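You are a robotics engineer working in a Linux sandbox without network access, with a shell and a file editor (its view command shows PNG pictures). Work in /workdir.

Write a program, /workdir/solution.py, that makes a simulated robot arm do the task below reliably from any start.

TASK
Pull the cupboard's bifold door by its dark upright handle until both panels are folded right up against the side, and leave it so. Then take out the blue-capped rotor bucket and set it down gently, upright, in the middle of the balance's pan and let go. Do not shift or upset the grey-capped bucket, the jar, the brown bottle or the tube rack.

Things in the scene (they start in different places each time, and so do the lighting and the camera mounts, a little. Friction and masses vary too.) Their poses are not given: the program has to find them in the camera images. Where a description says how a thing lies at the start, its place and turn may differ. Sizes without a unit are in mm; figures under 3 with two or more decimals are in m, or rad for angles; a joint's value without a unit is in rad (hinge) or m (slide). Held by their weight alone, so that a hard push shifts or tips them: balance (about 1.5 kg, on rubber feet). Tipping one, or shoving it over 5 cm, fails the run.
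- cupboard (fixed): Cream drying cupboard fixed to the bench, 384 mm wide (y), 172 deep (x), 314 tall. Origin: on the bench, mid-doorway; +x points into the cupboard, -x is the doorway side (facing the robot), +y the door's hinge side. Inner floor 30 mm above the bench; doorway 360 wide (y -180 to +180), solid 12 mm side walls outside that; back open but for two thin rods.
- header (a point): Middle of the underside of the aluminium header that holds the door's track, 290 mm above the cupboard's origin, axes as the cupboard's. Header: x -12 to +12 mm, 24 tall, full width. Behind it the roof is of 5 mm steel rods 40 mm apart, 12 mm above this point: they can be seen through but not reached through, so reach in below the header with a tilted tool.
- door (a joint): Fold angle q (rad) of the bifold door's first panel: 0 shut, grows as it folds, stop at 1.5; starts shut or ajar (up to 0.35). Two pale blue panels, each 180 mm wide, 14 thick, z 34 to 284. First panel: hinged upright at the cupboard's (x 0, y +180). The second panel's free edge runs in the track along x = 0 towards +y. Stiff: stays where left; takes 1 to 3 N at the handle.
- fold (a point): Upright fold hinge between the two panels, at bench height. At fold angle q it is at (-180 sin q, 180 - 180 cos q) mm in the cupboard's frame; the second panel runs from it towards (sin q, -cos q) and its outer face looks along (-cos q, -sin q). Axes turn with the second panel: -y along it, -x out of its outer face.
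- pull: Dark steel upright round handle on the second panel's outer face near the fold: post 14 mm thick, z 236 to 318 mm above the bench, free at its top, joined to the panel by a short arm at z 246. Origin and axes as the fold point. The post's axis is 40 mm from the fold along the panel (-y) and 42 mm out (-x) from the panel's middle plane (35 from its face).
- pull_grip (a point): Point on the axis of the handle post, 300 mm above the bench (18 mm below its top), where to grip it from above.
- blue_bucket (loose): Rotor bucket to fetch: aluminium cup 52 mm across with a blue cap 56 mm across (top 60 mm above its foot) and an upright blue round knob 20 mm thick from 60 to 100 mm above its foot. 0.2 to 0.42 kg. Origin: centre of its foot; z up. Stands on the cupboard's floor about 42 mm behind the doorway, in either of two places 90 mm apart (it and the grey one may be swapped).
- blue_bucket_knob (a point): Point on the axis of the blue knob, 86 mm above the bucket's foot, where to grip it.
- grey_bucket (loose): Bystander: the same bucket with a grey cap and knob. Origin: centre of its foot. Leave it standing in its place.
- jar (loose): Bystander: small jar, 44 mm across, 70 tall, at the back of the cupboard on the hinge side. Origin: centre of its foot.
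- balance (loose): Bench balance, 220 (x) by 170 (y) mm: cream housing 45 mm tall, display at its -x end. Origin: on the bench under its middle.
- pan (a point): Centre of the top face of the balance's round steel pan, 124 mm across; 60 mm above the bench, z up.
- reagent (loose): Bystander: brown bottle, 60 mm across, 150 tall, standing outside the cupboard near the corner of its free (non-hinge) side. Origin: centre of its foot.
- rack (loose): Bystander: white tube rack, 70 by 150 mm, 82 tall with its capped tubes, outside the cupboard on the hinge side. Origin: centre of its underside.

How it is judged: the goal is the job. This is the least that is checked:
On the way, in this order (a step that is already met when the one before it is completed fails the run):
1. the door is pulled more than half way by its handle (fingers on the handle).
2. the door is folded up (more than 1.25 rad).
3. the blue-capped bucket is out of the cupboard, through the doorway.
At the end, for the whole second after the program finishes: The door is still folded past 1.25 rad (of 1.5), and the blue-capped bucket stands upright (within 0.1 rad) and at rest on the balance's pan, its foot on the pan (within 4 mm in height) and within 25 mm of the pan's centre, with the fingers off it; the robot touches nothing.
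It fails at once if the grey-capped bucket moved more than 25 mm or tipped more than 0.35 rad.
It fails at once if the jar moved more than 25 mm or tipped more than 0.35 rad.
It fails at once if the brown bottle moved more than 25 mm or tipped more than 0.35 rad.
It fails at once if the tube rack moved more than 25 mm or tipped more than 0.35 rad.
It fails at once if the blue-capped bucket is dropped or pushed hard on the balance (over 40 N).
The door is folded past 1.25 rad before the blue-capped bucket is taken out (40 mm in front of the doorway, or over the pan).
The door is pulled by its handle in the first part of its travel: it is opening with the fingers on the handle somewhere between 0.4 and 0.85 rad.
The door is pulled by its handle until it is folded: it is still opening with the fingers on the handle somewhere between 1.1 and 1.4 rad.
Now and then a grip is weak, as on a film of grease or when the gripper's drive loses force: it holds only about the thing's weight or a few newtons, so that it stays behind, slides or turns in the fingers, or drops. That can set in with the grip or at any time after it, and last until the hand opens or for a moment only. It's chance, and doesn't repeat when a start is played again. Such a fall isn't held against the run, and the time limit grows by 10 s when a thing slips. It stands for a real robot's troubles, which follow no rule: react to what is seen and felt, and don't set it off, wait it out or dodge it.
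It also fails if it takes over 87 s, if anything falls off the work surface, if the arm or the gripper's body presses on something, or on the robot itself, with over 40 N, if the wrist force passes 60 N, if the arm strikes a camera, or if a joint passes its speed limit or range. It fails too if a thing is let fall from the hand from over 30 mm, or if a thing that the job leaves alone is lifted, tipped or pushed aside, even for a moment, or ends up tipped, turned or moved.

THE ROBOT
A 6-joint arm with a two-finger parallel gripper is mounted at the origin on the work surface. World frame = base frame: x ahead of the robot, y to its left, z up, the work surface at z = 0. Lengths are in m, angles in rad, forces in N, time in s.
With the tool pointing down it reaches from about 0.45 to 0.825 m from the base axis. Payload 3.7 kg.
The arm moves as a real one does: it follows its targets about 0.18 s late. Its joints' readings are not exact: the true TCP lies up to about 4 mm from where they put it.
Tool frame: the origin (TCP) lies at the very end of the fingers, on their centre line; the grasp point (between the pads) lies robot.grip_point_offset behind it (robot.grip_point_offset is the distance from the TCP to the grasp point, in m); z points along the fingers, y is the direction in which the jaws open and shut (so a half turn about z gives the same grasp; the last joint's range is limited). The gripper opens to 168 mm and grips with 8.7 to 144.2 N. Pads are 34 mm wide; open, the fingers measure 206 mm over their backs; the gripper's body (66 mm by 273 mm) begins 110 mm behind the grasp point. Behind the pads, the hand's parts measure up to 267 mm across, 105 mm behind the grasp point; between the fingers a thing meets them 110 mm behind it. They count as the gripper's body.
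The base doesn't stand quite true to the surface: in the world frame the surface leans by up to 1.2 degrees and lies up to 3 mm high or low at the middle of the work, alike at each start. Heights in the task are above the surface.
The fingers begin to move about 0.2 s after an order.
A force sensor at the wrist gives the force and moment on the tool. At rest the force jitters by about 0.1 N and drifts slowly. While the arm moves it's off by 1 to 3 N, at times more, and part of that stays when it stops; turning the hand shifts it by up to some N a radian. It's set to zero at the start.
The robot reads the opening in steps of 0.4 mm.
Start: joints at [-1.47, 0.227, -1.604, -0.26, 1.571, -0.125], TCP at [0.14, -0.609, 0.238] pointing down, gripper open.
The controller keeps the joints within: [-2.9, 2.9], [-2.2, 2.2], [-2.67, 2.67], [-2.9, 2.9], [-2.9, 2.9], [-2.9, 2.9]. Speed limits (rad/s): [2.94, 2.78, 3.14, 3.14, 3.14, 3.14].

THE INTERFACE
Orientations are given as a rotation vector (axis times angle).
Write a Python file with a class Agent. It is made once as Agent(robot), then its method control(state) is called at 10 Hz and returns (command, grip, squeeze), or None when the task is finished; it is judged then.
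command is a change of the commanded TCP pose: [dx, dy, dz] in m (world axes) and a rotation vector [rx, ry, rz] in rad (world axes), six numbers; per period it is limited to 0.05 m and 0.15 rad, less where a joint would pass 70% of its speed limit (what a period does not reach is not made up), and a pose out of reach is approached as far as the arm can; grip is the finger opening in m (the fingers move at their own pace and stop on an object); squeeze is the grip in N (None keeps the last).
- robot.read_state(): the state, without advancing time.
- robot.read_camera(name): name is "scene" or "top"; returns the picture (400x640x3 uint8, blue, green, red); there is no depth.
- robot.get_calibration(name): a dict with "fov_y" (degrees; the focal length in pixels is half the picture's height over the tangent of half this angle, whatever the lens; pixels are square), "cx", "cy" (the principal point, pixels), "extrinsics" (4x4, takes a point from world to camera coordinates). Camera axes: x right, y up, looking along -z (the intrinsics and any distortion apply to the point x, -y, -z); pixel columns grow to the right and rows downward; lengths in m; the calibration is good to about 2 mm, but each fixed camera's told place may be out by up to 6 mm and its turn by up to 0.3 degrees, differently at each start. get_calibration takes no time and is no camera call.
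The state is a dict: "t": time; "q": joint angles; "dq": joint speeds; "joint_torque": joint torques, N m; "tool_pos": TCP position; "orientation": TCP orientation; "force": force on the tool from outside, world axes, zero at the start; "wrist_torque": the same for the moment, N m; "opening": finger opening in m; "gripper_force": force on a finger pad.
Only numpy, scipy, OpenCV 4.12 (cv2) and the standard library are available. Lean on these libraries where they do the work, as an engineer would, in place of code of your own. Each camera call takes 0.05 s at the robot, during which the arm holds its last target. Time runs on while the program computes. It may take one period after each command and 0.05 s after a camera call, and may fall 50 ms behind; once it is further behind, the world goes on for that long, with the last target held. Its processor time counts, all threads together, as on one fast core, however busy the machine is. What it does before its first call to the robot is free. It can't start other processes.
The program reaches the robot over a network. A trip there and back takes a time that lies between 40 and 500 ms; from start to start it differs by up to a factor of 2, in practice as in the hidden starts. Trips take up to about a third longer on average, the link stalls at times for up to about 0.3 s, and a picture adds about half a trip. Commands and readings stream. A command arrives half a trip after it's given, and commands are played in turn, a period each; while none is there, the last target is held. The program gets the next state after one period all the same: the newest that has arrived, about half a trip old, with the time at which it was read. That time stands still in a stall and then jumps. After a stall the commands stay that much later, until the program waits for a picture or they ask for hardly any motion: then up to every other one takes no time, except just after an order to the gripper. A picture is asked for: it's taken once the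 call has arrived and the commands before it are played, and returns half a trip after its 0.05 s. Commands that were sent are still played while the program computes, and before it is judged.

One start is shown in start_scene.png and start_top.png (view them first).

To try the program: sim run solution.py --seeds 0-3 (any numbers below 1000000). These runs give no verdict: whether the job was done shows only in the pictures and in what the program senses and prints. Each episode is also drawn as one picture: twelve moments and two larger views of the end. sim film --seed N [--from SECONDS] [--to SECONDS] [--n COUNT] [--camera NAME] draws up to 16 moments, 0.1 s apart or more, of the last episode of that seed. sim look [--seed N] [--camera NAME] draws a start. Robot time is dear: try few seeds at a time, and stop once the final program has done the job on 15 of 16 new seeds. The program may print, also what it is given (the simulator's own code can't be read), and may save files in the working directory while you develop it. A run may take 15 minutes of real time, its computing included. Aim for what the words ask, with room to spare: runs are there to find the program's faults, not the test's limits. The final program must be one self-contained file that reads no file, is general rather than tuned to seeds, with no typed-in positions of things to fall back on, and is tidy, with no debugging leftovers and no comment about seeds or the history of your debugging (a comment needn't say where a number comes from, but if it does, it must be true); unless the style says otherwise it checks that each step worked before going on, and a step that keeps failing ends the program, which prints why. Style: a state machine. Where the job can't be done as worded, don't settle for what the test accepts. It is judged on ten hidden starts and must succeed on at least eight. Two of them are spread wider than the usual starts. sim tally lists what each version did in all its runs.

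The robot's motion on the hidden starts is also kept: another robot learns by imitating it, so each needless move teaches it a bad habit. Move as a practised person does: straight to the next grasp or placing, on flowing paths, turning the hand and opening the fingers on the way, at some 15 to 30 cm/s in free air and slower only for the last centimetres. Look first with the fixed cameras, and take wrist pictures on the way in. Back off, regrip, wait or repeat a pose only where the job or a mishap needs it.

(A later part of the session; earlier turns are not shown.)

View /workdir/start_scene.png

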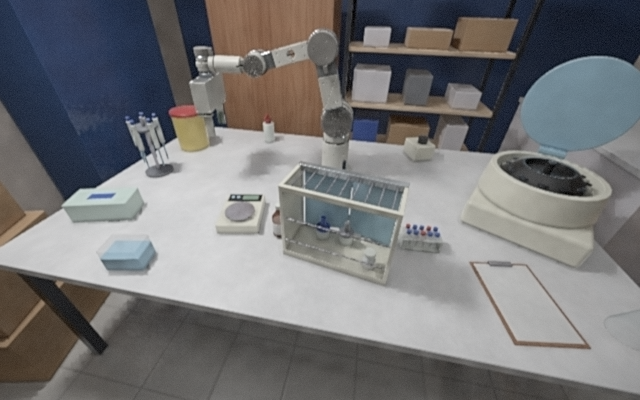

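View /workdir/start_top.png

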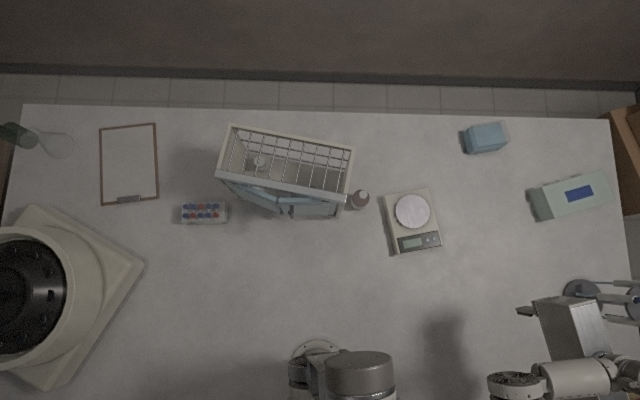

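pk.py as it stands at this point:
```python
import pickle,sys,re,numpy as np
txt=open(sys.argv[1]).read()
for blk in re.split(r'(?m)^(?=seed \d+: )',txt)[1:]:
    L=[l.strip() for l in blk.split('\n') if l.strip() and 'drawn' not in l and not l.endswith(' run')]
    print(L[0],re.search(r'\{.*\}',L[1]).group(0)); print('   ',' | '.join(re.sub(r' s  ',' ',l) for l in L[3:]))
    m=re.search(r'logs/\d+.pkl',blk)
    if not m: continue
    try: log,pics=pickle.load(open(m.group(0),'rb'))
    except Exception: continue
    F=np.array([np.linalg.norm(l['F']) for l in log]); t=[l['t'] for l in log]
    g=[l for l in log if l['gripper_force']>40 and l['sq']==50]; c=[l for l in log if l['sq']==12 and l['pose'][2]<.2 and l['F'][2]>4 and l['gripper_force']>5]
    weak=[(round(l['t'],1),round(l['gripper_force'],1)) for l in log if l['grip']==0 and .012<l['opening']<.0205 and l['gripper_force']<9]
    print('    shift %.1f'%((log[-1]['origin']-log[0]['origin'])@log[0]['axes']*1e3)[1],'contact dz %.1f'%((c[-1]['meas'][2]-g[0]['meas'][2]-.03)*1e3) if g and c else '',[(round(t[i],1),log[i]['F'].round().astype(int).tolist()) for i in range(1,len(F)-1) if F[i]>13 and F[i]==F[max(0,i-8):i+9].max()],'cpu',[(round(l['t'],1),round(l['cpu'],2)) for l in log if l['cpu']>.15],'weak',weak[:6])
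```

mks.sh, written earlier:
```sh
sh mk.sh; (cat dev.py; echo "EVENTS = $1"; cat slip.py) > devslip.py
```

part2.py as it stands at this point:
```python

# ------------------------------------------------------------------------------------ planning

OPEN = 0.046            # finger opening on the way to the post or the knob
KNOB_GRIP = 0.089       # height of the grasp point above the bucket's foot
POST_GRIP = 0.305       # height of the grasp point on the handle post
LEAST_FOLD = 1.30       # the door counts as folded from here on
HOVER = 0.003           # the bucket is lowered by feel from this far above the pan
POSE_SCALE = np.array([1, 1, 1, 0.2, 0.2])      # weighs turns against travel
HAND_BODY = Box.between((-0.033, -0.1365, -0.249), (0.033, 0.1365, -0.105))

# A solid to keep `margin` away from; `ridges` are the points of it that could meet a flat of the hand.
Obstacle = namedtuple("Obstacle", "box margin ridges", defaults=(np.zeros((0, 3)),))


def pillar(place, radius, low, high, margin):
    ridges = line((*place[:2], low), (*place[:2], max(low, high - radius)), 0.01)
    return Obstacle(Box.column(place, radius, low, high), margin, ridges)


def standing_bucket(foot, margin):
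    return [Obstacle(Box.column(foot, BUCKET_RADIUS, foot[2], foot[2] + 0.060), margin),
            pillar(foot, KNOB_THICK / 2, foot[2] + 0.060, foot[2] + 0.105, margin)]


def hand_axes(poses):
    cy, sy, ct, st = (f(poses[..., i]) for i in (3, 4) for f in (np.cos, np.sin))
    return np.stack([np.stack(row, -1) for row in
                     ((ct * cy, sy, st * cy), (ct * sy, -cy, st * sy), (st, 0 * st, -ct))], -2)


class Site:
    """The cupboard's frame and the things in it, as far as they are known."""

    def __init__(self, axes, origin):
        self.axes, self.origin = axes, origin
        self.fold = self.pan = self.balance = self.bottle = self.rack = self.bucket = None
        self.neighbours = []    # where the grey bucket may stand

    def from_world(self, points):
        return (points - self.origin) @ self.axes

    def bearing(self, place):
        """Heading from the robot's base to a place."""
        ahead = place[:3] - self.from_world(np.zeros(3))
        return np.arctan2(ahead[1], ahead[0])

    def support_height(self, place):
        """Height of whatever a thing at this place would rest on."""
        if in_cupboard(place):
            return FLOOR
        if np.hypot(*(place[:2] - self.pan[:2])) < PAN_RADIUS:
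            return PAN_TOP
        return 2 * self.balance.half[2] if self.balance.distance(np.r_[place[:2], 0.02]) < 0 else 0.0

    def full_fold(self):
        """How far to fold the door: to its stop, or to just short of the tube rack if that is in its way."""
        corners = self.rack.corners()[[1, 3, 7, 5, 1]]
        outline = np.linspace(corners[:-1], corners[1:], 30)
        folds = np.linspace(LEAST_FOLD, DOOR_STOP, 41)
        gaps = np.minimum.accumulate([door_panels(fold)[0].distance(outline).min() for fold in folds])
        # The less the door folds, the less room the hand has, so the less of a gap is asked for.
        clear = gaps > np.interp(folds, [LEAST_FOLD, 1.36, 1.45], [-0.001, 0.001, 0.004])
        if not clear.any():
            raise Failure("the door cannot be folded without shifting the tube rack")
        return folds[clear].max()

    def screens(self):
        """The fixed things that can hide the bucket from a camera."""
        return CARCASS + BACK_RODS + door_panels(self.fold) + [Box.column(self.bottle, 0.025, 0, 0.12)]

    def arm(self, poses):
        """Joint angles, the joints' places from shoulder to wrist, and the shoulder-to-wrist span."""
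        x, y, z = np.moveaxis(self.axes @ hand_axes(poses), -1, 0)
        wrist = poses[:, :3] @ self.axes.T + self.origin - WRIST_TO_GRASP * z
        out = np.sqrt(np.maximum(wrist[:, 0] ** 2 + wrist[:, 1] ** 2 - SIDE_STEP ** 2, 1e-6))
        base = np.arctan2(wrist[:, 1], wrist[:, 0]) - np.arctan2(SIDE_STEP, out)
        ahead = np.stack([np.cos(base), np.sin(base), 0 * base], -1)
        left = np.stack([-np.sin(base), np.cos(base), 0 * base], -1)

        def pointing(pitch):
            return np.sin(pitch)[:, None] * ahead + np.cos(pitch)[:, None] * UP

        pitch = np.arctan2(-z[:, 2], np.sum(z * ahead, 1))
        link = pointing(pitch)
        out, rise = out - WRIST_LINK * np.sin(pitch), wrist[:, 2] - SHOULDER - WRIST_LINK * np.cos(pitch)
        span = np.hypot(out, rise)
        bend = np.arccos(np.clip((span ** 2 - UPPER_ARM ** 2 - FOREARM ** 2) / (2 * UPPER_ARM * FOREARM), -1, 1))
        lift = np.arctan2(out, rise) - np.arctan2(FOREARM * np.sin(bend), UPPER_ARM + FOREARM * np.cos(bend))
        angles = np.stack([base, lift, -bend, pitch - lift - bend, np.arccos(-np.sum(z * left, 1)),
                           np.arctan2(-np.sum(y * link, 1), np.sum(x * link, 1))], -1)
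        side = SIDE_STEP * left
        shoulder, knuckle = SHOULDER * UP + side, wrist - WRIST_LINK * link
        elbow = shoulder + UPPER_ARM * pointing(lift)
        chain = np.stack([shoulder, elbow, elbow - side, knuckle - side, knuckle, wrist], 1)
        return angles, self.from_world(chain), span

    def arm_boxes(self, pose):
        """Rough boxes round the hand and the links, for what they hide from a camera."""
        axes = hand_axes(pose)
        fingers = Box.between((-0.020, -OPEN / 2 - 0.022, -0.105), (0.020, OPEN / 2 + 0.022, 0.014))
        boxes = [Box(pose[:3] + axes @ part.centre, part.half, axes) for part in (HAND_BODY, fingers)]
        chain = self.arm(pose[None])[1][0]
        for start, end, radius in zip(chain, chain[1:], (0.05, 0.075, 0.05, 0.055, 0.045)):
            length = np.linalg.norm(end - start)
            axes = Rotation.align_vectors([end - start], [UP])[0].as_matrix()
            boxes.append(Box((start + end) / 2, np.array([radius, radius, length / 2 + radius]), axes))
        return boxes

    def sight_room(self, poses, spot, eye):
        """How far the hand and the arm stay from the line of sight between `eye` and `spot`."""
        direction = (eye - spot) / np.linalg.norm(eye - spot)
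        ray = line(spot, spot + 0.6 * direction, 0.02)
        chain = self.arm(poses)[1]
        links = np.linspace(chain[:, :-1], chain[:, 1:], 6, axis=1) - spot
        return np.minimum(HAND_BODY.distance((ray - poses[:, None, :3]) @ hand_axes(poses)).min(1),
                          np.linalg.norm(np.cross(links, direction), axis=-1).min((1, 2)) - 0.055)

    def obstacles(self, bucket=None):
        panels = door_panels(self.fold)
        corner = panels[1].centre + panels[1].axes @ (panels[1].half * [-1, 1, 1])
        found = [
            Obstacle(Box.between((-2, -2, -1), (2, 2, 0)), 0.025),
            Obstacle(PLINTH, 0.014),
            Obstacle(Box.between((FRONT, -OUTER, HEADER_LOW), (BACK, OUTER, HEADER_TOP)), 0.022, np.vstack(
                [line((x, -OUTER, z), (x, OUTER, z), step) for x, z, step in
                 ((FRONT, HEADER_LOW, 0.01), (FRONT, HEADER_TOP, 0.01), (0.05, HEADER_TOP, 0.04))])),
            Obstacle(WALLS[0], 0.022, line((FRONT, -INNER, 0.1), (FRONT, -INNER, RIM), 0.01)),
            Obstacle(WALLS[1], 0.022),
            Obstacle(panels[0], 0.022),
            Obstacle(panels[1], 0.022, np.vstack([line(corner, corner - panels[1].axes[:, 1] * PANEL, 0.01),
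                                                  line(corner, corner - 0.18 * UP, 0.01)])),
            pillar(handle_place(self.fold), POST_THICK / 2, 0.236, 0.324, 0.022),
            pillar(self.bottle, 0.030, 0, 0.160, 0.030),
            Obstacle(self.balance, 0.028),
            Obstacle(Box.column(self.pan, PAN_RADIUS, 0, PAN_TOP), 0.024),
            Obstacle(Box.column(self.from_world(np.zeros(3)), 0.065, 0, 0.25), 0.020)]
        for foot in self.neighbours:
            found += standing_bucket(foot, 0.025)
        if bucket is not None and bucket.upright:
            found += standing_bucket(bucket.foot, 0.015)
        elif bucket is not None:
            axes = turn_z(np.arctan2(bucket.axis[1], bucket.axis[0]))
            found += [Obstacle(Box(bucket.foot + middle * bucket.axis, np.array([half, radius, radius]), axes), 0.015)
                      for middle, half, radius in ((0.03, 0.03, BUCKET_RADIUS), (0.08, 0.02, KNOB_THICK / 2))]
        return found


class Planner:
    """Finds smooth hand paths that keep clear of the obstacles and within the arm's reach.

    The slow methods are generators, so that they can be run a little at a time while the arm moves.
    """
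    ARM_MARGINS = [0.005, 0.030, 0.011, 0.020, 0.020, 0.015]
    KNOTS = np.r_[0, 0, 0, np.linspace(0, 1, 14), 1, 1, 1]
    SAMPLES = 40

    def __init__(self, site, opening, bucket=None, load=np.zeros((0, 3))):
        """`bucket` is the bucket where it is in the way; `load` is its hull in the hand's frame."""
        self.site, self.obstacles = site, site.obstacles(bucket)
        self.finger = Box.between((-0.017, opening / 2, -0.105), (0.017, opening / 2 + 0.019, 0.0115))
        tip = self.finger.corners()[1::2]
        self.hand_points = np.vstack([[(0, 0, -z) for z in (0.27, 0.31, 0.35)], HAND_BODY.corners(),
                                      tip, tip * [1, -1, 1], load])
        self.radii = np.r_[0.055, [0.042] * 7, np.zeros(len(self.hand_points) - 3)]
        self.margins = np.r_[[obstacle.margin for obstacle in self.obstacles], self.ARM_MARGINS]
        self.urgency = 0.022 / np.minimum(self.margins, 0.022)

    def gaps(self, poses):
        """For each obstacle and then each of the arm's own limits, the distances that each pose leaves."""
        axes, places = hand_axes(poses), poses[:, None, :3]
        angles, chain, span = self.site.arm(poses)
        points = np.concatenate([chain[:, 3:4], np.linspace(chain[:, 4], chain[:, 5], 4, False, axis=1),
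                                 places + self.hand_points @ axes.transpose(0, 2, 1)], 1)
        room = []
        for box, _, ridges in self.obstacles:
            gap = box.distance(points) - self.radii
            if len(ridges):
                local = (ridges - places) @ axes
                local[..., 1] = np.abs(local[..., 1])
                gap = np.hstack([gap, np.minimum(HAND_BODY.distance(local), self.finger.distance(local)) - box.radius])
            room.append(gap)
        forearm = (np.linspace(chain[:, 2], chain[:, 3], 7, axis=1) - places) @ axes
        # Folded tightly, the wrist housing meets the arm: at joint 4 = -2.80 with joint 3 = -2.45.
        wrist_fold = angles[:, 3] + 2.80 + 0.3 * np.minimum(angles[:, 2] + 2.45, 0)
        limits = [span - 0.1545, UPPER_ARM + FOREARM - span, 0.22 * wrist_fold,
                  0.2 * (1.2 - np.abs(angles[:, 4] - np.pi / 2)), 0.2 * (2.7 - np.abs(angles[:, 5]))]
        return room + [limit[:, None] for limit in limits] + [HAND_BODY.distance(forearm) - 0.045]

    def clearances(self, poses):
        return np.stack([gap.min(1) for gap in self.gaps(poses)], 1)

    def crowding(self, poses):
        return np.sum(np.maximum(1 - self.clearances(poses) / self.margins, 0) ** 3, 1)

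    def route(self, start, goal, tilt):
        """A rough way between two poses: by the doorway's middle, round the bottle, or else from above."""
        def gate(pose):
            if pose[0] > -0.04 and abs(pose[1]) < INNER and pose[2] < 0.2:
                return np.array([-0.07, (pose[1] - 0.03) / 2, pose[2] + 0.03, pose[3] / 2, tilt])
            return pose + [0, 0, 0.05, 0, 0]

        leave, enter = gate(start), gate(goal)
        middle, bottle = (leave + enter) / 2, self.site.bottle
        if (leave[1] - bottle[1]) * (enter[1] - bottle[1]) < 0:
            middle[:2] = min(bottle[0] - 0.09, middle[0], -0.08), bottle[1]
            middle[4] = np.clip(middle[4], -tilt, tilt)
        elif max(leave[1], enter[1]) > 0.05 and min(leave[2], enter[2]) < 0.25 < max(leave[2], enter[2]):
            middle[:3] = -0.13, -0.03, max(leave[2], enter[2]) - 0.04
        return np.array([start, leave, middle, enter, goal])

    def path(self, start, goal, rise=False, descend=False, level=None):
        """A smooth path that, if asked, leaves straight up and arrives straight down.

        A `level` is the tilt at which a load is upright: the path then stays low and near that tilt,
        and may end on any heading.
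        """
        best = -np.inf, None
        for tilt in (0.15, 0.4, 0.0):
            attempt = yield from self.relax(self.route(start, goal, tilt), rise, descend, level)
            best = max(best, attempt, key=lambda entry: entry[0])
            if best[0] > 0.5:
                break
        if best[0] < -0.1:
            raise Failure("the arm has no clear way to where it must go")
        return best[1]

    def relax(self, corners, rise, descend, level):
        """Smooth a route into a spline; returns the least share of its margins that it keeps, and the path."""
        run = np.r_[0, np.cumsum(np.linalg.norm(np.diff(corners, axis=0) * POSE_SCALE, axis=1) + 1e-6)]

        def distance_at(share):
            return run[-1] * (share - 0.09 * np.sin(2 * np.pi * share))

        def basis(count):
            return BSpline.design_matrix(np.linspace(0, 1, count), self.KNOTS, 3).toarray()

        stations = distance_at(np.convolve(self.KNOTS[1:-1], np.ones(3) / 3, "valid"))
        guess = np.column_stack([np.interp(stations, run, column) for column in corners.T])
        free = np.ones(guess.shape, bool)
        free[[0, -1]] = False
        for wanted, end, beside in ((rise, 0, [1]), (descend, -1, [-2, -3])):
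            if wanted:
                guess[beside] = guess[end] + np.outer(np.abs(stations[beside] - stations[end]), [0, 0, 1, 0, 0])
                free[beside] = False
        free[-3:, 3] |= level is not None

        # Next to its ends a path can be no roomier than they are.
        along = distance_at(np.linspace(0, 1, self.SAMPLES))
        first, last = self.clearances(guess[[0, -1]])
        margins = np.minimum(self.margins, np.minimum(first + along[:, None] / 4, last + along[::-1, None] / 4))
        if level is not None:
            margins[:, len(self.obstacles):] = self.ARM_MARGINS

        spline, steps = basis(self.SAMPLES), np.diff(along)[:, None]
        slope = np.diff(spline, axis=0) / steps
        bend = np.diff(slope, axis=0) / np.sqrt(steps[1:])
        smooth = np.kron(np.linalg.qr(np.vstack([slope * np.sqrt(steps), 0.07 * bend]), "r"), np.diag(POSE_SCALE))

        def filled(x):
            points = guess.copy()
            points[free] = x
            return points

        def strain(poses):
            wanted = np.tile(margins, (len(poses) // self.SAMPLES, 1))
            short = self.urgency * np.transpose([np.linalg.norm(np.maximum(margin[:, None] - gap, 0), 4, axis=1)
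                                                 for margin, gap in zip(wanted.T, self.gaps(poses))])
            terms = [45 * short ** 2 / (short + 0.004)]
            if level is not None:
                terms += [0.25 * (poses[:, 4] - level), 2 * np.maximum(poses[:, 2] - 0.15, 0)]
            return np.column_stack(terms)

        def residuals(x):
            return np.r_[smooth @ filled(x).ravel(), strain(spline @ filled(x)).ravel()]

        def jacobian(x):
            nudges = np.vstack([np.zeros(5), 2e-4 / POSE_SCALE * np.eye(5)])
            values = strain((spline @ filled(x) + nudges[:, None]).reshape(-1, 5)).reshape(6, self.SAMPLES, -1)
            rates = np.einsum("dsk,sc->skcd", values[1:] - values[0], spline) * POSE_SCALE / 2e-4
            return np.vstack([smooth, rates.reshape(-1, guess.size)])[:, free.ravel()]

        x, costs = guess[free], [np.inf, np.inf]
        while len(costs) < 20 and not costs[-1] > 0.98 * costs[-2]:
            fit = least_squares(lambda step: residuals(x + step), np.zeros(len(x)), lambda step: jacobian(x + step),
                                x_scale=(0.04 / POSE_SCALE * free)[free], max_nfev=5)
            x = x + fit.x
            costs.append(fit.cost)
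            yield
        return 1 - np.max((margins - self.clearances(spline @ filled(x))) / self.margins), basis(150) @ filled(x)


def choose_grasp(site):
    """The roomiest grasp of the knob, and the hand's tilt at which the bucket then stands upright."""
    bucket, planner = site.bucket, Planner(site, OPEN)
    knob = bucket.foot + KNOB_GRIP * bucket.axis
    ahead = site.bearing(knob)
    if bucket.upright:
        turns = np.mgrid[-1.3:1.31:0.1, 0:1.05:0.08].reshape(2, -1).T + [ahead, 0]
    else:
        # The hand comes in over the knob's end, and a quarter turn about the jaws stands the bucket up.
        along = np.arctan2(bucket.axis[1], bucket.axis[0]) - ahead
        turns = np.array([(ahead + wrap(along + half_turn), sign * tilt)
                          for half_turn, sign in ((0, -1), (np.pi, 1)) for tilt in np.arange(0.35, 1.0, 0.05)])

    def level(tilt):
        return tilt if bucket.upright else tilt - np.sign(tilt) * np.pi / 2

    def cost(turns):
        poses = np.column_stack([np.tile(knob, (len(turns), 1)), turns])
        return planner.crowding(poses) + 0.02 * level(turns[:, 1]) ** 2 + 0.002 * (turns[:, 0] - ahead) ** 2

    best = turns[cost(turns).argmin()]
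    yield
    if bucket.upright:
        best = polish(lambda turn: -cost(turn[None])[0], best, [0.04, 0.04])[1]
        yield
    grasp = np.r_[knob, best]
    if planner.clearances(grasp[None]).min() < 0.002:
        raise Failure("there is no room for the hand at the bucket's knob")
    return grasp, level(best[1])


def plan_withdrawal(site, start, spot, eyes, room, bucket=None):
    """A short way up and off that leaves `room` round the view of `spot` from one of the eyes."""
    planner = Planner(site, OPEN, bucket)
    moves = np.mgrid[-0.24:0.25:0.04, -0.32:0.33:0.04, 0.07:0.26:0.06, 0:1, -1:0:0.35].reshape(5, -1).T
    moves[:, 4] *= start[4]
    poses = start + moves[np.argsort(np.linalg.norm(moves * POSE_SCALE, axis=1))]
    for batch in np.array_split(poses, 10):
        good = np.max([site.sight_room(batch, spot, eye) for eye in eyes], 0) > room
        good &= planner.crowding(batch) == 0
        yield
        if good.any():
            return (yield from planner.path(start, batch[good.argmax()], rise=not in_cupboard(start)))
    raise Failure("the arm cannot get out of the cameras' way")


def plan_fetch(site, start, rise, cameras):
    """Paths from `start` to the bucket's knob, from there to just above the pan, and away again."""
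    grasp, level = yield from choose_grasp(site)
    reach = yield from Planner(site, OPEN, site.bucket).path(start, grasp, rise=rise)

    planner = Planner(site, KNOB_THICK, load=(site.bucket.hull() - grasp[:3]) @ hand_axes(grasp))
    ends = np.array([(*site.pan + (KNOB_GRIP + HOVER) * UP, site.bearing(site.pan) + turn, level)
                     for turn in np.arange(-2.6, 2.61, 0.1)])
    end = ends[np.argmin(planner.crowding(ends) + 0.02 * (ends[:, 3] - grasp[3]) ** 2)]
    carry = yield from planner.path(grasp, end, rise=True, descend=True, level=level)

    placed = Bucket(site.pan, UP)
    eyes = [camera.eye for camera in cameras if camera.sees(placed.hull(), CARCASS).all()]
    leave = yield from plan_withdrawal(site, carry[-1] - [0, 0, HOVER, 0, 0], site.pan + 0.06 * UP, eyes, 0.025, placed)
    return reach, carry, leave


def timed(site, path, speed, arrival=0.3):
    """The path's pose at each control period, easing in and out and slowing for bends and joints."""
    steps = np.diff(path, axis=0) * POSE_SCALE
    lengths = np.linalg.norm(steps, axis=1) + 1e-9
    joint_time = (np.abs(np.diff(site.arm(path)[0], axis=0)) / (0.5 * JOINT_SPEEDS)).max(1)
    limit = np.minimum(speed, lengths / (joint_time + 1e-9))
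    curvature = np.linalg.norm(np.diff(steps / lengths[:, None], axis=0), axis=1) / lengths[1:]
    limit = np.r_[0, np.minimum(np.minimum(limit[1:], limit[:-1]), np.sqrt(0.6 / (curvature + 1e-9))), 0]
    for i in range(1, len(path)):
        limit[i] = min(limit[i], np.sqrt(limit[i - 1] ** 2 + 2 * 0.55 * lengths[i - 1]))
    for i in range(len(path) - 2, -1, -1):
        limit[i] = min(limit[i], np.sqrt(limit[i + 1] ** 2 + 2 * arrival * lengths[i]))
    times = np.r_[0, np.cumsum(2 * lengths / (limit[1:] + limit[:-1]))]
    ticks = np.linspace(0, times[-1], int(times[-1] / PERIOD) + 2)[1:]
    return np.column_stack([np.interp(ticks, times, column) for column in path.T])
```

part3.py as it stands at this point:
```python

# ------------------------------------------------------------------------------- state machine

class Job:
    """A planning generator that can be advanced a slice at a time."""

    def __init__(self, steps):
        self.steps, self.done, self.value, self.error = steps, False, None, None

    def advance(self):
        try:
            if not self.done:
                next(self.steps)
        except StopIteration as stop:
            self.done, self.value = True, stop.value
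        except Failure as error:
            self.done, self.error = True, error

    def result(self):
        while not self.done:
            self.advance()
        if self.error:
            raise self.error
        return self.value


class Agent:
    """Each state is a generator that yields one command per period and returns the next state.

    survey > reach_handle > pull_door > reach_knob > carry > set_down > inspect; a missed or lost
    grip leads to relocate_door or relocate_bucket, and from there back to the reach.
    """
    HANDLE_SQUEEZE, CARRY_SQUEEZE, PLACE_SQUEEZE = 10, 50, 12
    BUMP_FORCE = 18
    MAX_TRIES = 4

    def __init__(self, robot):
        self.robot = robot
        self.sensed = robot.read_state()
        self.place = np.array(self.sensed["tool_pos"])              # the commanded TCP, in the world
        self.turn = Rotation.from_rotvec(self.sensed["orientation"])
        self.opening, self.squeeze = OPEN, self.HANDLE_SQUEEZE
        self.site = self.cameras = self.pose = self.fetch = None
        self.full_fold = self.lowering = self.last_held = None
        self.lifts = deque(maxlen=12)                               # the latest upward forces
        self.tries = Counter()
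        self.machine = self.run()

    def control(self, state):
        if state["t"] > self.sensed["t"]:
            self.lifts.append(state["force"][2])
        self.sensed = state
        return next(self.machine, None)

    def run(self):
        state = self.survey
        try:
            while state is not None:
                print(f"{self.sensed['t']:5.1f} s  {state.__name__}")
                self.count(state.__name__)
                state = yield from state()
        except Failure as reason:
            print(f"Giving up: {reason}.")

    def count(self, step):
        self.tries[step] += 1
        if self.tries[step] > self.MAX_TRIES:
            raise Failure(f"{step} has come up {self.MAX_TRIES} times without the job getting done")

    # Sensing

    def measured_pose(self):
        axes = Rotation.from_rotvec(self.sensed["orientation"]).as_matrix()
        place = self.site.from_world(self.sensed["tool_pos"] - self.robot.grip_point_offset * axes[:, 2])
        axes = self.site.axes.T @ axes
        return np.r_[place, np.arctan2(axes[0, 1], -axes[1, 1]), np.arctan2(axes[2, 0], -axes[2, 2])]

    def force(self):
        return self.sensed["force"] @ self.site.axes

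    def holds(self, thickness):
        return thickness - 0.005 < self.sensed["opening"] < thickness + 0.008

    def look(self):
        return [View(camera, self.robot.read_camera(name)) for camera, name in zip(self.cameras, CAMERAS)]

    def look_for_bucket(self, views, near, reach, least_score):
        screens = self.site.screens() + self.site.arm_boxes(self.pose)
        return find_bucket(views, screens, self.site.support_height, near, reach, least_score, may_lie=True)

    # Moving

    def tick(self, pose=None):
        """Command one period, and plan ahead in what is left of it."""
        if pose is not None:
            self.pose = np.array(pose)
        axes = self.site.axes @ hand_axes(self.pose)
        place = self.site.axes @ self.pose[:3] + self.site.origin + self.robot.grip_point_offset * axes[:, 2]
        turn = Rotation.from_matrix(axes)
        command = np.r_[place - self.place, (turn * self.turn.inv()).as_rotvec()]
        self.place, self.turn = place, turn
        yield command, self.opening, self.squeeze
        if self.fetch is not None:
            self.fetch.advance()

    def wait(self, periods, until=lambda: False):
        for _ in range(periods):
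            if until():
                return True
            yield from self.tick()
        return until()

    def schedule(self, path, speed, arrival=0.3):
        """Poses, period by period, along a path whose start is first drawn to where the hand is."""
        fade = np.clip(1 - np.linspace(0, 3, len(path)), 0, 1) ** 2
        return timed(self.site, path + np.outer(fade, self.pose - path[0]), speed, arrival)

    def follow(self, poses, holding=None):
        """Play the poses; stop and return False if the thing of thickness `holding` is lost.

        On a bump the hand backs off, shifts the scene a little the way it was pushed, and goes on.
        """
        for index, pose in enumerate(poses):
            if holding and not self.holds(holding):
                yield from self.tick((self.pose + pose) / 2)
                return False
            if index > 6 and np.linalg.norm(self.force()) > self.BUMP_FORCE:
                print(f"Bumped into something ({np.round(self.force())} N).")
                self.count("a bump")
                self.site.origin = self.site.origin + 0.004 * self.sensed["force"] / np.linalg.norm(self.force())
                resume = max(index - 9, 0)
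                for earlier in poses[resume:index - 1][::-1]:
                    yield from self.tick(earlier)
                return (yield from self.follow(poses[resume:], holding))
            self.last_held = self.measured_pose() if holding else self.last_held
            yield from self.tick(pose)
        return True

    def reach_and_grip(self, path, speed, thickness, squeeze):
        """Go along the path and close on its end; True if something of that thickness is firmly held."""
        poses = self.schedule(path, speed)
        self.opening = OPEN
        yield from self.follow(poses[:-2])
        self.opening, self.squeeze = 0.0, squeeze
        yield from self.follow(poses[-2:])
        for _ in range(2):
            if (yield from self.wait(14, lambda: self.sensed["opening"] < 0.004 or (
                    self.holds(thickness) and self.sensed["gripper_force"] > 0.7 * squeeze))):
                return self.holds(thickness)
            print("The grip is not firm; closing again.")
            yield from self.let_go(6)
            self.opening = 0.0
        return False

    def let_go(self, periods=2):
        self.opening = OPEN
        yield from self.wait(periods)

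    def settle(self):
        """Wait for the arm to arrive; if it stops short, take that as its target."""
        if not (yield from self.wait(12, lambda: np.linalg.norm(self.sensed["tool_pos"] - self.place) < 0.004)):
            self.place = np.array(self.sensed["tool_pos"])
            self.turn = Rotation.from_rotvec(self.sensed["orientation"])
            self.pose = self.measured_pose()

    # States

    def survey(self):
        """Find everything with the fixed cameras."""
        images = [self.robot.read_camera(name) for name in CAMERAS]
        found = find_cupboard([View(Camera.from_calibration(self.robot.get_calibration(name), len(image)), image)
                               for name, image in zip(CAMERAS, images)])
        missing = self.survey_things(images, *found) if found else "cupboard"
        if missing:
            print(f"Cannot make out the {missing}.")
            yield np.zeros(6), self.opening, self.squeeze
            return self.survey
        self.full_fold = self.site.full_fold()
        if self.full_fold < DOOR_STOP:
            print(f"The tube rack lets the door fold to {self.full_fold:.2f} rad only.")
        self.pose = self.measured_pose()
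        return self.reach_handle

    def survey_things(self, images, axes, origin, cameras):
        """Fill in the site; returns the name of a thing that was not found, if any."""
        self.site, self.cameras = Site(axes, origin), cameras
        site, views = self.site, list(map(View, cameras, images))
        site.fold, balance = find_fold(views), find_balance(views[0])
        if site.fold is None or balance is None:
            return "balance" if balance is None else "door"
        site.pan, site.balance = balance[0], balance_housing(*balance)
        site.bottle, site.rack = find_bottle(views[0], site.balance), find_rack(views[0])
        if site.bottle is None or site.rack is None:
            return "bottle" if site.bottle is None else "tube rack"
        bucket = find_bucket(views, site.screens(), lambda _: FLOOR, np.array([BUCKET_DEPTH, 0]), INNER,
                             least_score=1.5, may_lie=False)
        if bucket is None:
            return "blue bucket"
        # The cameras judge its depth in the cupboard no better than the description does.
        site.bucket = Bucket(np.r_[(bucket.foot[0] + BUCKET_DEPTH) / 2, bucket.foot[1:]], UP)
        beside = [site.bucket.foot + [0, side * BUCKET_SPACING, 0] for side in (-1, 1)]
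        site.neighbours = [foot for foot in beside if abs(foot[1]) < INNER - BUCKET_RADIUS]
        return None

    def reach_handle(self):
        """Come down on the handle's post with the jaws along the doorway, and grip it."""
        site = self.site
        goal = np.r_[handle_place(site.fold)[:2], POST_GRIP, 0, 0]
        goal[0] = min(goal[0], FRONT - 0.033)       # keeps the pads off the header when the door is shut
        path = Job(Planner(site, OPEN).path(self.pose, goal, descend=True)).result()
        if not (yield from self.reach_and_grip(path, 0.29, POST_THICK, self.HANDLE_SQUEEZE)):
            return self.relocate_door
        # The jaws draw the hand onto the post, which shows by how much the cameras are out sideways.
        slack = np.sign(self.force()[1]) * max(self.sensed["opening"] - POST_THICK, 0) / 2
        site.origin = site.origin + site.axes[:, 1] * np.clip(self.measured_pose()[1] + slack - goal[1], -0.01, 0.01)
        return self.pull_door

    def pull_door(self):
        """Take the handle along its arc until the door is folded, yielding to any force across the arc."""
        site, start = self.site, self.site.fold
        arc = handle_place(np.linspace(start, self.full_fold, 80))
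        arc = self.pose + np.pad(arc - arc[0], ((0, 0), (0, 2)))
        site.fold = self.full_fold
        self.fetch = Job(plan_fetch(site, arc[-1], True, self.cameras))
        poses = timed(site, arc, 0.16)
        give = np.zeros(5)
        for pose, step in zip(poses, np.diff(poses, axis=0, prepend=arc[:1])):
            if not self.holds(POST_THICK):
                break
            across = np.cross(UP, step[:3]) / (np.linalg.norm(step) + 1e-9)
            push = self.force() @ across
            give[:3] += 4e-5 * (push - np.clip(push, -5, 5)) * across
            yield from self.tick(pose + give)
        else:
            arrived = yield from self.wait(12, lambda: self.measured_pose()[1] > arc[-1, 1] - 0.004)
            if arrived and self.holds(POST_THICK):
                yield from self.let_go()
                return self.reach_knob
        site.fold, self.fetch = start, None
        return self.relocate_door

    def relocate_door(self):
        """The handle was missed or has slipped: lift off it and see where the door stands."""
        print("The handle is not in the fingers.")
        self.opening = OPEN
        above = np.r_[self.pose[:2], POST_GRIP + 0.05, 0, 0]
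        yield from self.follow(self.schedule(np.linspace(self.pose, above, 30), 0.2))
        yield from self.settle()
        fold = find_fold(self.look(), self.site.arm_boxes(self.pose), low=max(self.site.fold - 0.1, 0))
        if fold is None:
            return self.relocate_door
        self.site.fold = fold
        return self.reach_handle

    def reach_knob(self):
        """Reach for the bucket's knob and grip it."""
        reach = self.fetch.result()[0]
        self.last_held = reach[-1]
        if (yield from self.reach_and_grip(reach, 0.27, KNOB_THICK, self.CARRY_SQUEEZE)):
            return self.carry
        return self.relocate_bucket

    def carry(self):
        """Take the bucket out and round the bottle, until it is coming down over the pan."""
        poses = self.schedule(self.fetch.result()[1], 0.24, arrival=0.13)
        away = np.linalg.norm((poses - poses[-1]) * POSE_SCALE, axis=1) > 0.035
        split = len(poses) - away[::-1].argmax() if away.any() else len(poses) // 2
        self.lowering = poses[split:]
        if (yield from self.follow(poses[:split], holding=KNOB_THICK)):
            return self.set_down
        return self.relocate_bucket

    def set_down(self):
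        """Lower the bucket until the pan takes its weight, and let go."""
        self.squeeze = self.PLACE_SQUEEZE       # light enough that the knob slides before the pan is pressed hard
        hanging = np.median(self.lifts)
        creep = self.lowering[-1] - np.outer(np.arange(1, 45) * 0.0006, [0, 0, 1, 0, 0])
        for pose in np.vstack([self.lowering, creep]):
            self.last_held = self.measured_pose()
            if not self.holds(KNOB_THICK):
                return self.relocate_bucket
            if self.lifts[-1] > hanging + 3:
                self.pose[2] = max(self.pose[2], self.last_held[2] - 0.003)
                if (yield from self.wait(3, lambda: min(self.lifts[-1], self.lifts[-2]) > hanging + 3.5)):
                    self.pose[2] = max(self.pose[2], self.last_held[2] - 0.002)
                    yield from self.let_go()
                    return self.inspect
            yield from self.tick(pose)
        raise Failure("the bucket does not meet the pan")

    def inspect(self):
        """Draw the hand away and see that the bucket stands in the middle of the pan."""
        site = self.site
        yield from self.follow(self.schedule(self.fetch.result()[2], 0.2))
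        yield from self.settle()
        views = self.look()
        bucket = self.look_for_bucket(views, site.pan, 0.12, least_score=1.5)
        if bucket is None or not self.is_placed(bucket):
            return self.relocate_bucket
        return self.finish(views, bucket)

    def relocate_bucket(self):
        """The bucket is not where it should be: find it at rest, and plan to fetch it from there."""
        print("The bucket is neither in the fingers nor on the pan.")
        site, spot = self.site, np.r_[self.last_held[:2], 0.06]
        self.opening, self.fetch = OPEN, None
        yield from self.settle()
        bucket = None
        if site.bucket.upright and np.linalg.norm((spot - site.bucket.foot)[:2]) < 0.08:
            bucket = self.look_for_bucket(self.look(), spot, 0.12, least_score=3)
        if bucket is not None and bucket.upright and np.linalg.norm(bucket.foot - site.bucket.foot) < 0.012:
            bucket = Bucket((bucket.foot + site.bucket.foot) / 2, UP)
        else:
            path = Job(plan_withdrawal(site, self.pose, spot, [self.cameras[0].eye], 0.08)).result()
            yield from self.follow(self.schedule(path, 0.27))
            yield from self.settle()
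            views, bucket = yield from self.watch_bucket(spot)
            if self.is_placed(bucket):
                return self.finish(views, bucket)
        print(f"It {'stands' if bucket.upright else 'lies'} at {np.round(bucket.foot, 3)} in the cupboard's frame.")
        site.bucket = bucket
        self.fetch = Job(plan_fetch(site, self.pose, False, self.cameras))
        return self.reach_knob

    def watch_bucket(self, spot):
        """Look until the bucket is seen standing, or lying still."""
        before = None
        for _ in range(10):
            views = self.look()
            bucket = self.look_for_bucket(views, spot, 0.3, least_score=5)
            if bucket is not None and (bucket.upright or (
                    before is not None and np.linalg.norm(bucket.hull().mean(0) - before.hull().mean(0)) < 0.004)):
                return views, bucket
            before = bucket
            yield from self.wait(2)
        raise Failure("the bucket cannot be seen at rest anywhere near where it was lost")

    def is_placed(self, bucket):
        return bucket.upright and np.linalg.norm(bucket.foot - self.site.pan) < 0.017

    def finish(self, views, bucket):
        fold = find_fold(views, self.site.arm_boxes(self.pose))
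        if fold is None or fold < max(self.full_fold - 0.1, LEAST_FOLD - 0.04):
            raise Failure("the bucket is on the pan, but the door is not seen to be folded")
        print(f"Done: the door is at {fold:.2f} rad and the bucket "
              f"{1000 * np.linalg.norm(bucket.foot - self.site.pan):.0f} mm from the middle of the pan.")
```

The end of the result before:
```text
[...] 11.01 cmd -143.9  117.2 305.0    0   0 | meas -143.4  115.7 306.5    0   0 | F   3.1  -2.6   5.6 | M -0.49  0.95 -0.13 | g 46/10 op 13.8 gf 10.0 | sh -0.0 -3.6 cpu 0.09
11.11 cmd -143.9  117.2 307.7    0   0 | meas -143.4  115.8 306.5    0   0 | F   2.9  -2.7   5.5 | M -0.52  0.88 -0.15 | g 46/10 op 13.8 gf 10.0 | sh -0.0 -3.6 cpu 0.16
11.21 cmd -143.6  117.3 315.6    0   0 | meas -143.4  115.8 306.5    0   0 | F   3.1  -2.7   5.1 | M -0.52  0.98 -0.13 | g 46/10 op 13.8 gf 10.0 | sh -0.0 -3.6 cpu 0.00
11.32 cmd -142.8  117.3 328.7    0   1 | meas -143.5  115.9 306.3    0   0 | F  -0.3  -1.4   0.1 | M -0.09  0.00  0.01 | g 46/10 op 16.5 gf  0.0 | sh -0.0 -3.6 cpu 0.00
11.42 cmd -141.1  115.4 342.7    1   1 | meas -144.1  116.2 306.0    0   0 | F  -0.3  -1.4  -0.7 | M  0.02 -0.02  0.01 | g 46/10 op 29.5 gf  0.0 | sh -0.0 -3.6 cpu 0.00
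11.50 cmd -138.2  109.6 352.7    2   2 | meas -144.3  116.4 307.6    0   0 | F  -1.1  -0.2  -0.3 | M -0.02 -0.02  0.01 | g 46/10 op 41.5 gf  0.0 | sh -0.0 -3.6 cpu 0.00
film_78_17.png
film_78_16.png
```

```bash
cd /workdir && python3 - <<'E'
s=open('part2.py').read()
s=s.replace('''        leave, enter = gate(start), gate(goal)
''','''        if np.linalg.norm((goal - start)[:2]) < 0.06 and start[2] > goal[2] + 0.04:
            return np.array([start, np.r_[goal[:2], start[2], goal[3:]], goal])
        leave, enter = gate(start), gate(goal)
''')
open('part2.py','w').write(s)
s=open('part3.py').read()
s=s.replace('''        self.site.fold = fold
        return self.reach_handle
''','''        self.site.fold = fold
        if fold < self.full_fold - 0.025:
            return self.reach_handle
        self.fetch = Job(plan_fetch(self.site, self.pose, False, self.cameras))
        return self.reach_knob
''')
open('part3.py','w').write(s)
E
sh mks.sh "{22632:[('carry',11,3,.026)], 19163:[('carry',17,3,.026)], 61330:[('carry',6,3,.026)]}"; sim run devslip.py --seeds 18,20,21 > o.txt; python3 pk.py o.txt; sim tally | tail -2; cat o.txt | grep -iE "stop|fail|error"
```

```text
seed 18: ran (35.57 s, 3.5 s of it while the program computed) {'wrist_N': 25.19, 'joint_speed': 0.49}
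    logs/61330.pkl | 0.0 survey | 0.0 reach_handle | 5.9 pull_door | 8.1 reach_knob | 11.7 carry | EMULATED carry [-0.014 -0.017  0.149  0.266  0.712] | 13.2 relocate_bucket | The bucket is neither in the fingers nor on the pan. | It stands at [-0.147 -0.03   0.   ] in the cupboard's frame. | 15.3 reach_knob | 18.9 relocate_bucket | The bucket is neither in the fingers nor on the pan. | It stands at [-0.148 -0.03   0.   ] in the cupboard's frame. | 21.5 reach_knob | 24.8 relocate_bucket | The bucket is neither in the fingers nor on the pan. | It stands at [-0.147 -0.03   0.   ] in the cupboard's frame. | 27.5 reach_knob | 30.9 relocate_bucket | The bucket is neither in the fingers nor on the pan. | It stands at [-0.148 -0.029  0.   ] in the cupboard's frame. | 33.6 reach_knob | Giving up: reach_knob has come up 4 times without the job getting done.
    shift -4.8  [(6.2, [-7, -21, 14])] cpu [(0.0, 1.42), (15.3, 1.15), (18.9, 0.34), (21.5, 1.11), (24.8, 0.37), (27.5, 0.97), (30.9, 0.38), (33.6, 0.22)] weak [(13.0, 0.0), (18.8, 0.0), (24.7, 0.0), (30.8, 0.0)]
seed 20: ran (26.41 s, 1.67 s of it while the program computed) {'wrist_N': 16.06, 'joint_speed': 0.49}
    logs/22632.pkl | 0.0 survey | The tube rack lets the door fold to 1.49 rad only. | 0.0 reach_handle | 5.7 pull_door | 8.0 reach_knob | 11.8 carry | EMULATED carry [-0.045 -0.03   0.148  0.244  0.421] | 13.7 relocate_bucket | The bucket is neither in the fingers nor on the pan. | It stands at [-0.099 -0.048  0.   ] in the cupboard's frame. | 15.6 reach_knob | 18.9 carry | 21.1 set_down | 23.1 inspect | Done: the door is at 1.50 rad and the bucket 1 mm from the middle of the pan.
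    shift 2.2 contact dz -1.2 [(5.7, [-5, 15, 6]), (23.3, [-4, 2, 15])] cpu [(0.0, 1.46), (15.6, 0.97), (24.3, 0.33)] weak [(5.7, 8.0)]
seed 21: ran (35.38 s, 3.01 s of it while the program computed) {'wrist_N': 11.25, 'joint_speed': 0.49}
    logs/19163.pkl | 0.0 survey | 0.0 reach_handle | 5.3 pull_door | 7.4 reach_knob | 10.9 carry | EMULATED carry [-0.055 -0.333  0.165 -0.142  0.766] | 13.4 set_down | 13.4 relocate_bucket | The bucket is neither in the fingers nor on the pan. | It stands at [-0.073 -0.254  0.   ] in the cupboard's frame. | 15.5 reach_knob | 19.4 relocate_bucket | The bucket is neither in the fingers nor on the pan. | It stands at [-0.072 -0.254  0.   ] in the cupboard's frame. | 21.9 reach_knob | 25.2 relocate_bucket | The bucket is neither in the fingers nor on the pan. | It stands at [-0.073 -0.254  0.   ] in the cupboard's frame. | 27.8 reach_knob | 30.8 relocate_bucket | The bucket is neither in the fingers nor on the pan. | It stands at [-0.073 -0.254  0.   ] in the cupboard's frame. | 33.4 reach_knob | Giving up: reach_knob has come up 4 times without the job getting done.
    shift -2.4  [] cpu [(0.0, 1.21), (15.5, 1.22), (19.4, 0.37), (21.9, 1.09), (25.2, 0.27), (27.8, 0.8), (30.8, 0.28), (33.4, 0.27)] weak [(5.2, 6.9), (10.8, 0.1), (13.3, 0.0), (19.2, 0.0), (25.1, 0.0), (30.7, 0.0)]
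version 11, devslip.py: 3 runs, on seeds 18,20-21; peak wrist force 25 N, highest fall 35 mm, largest shift of a thing to be left alone 0 mm
The program as it stands hasn't run.
```

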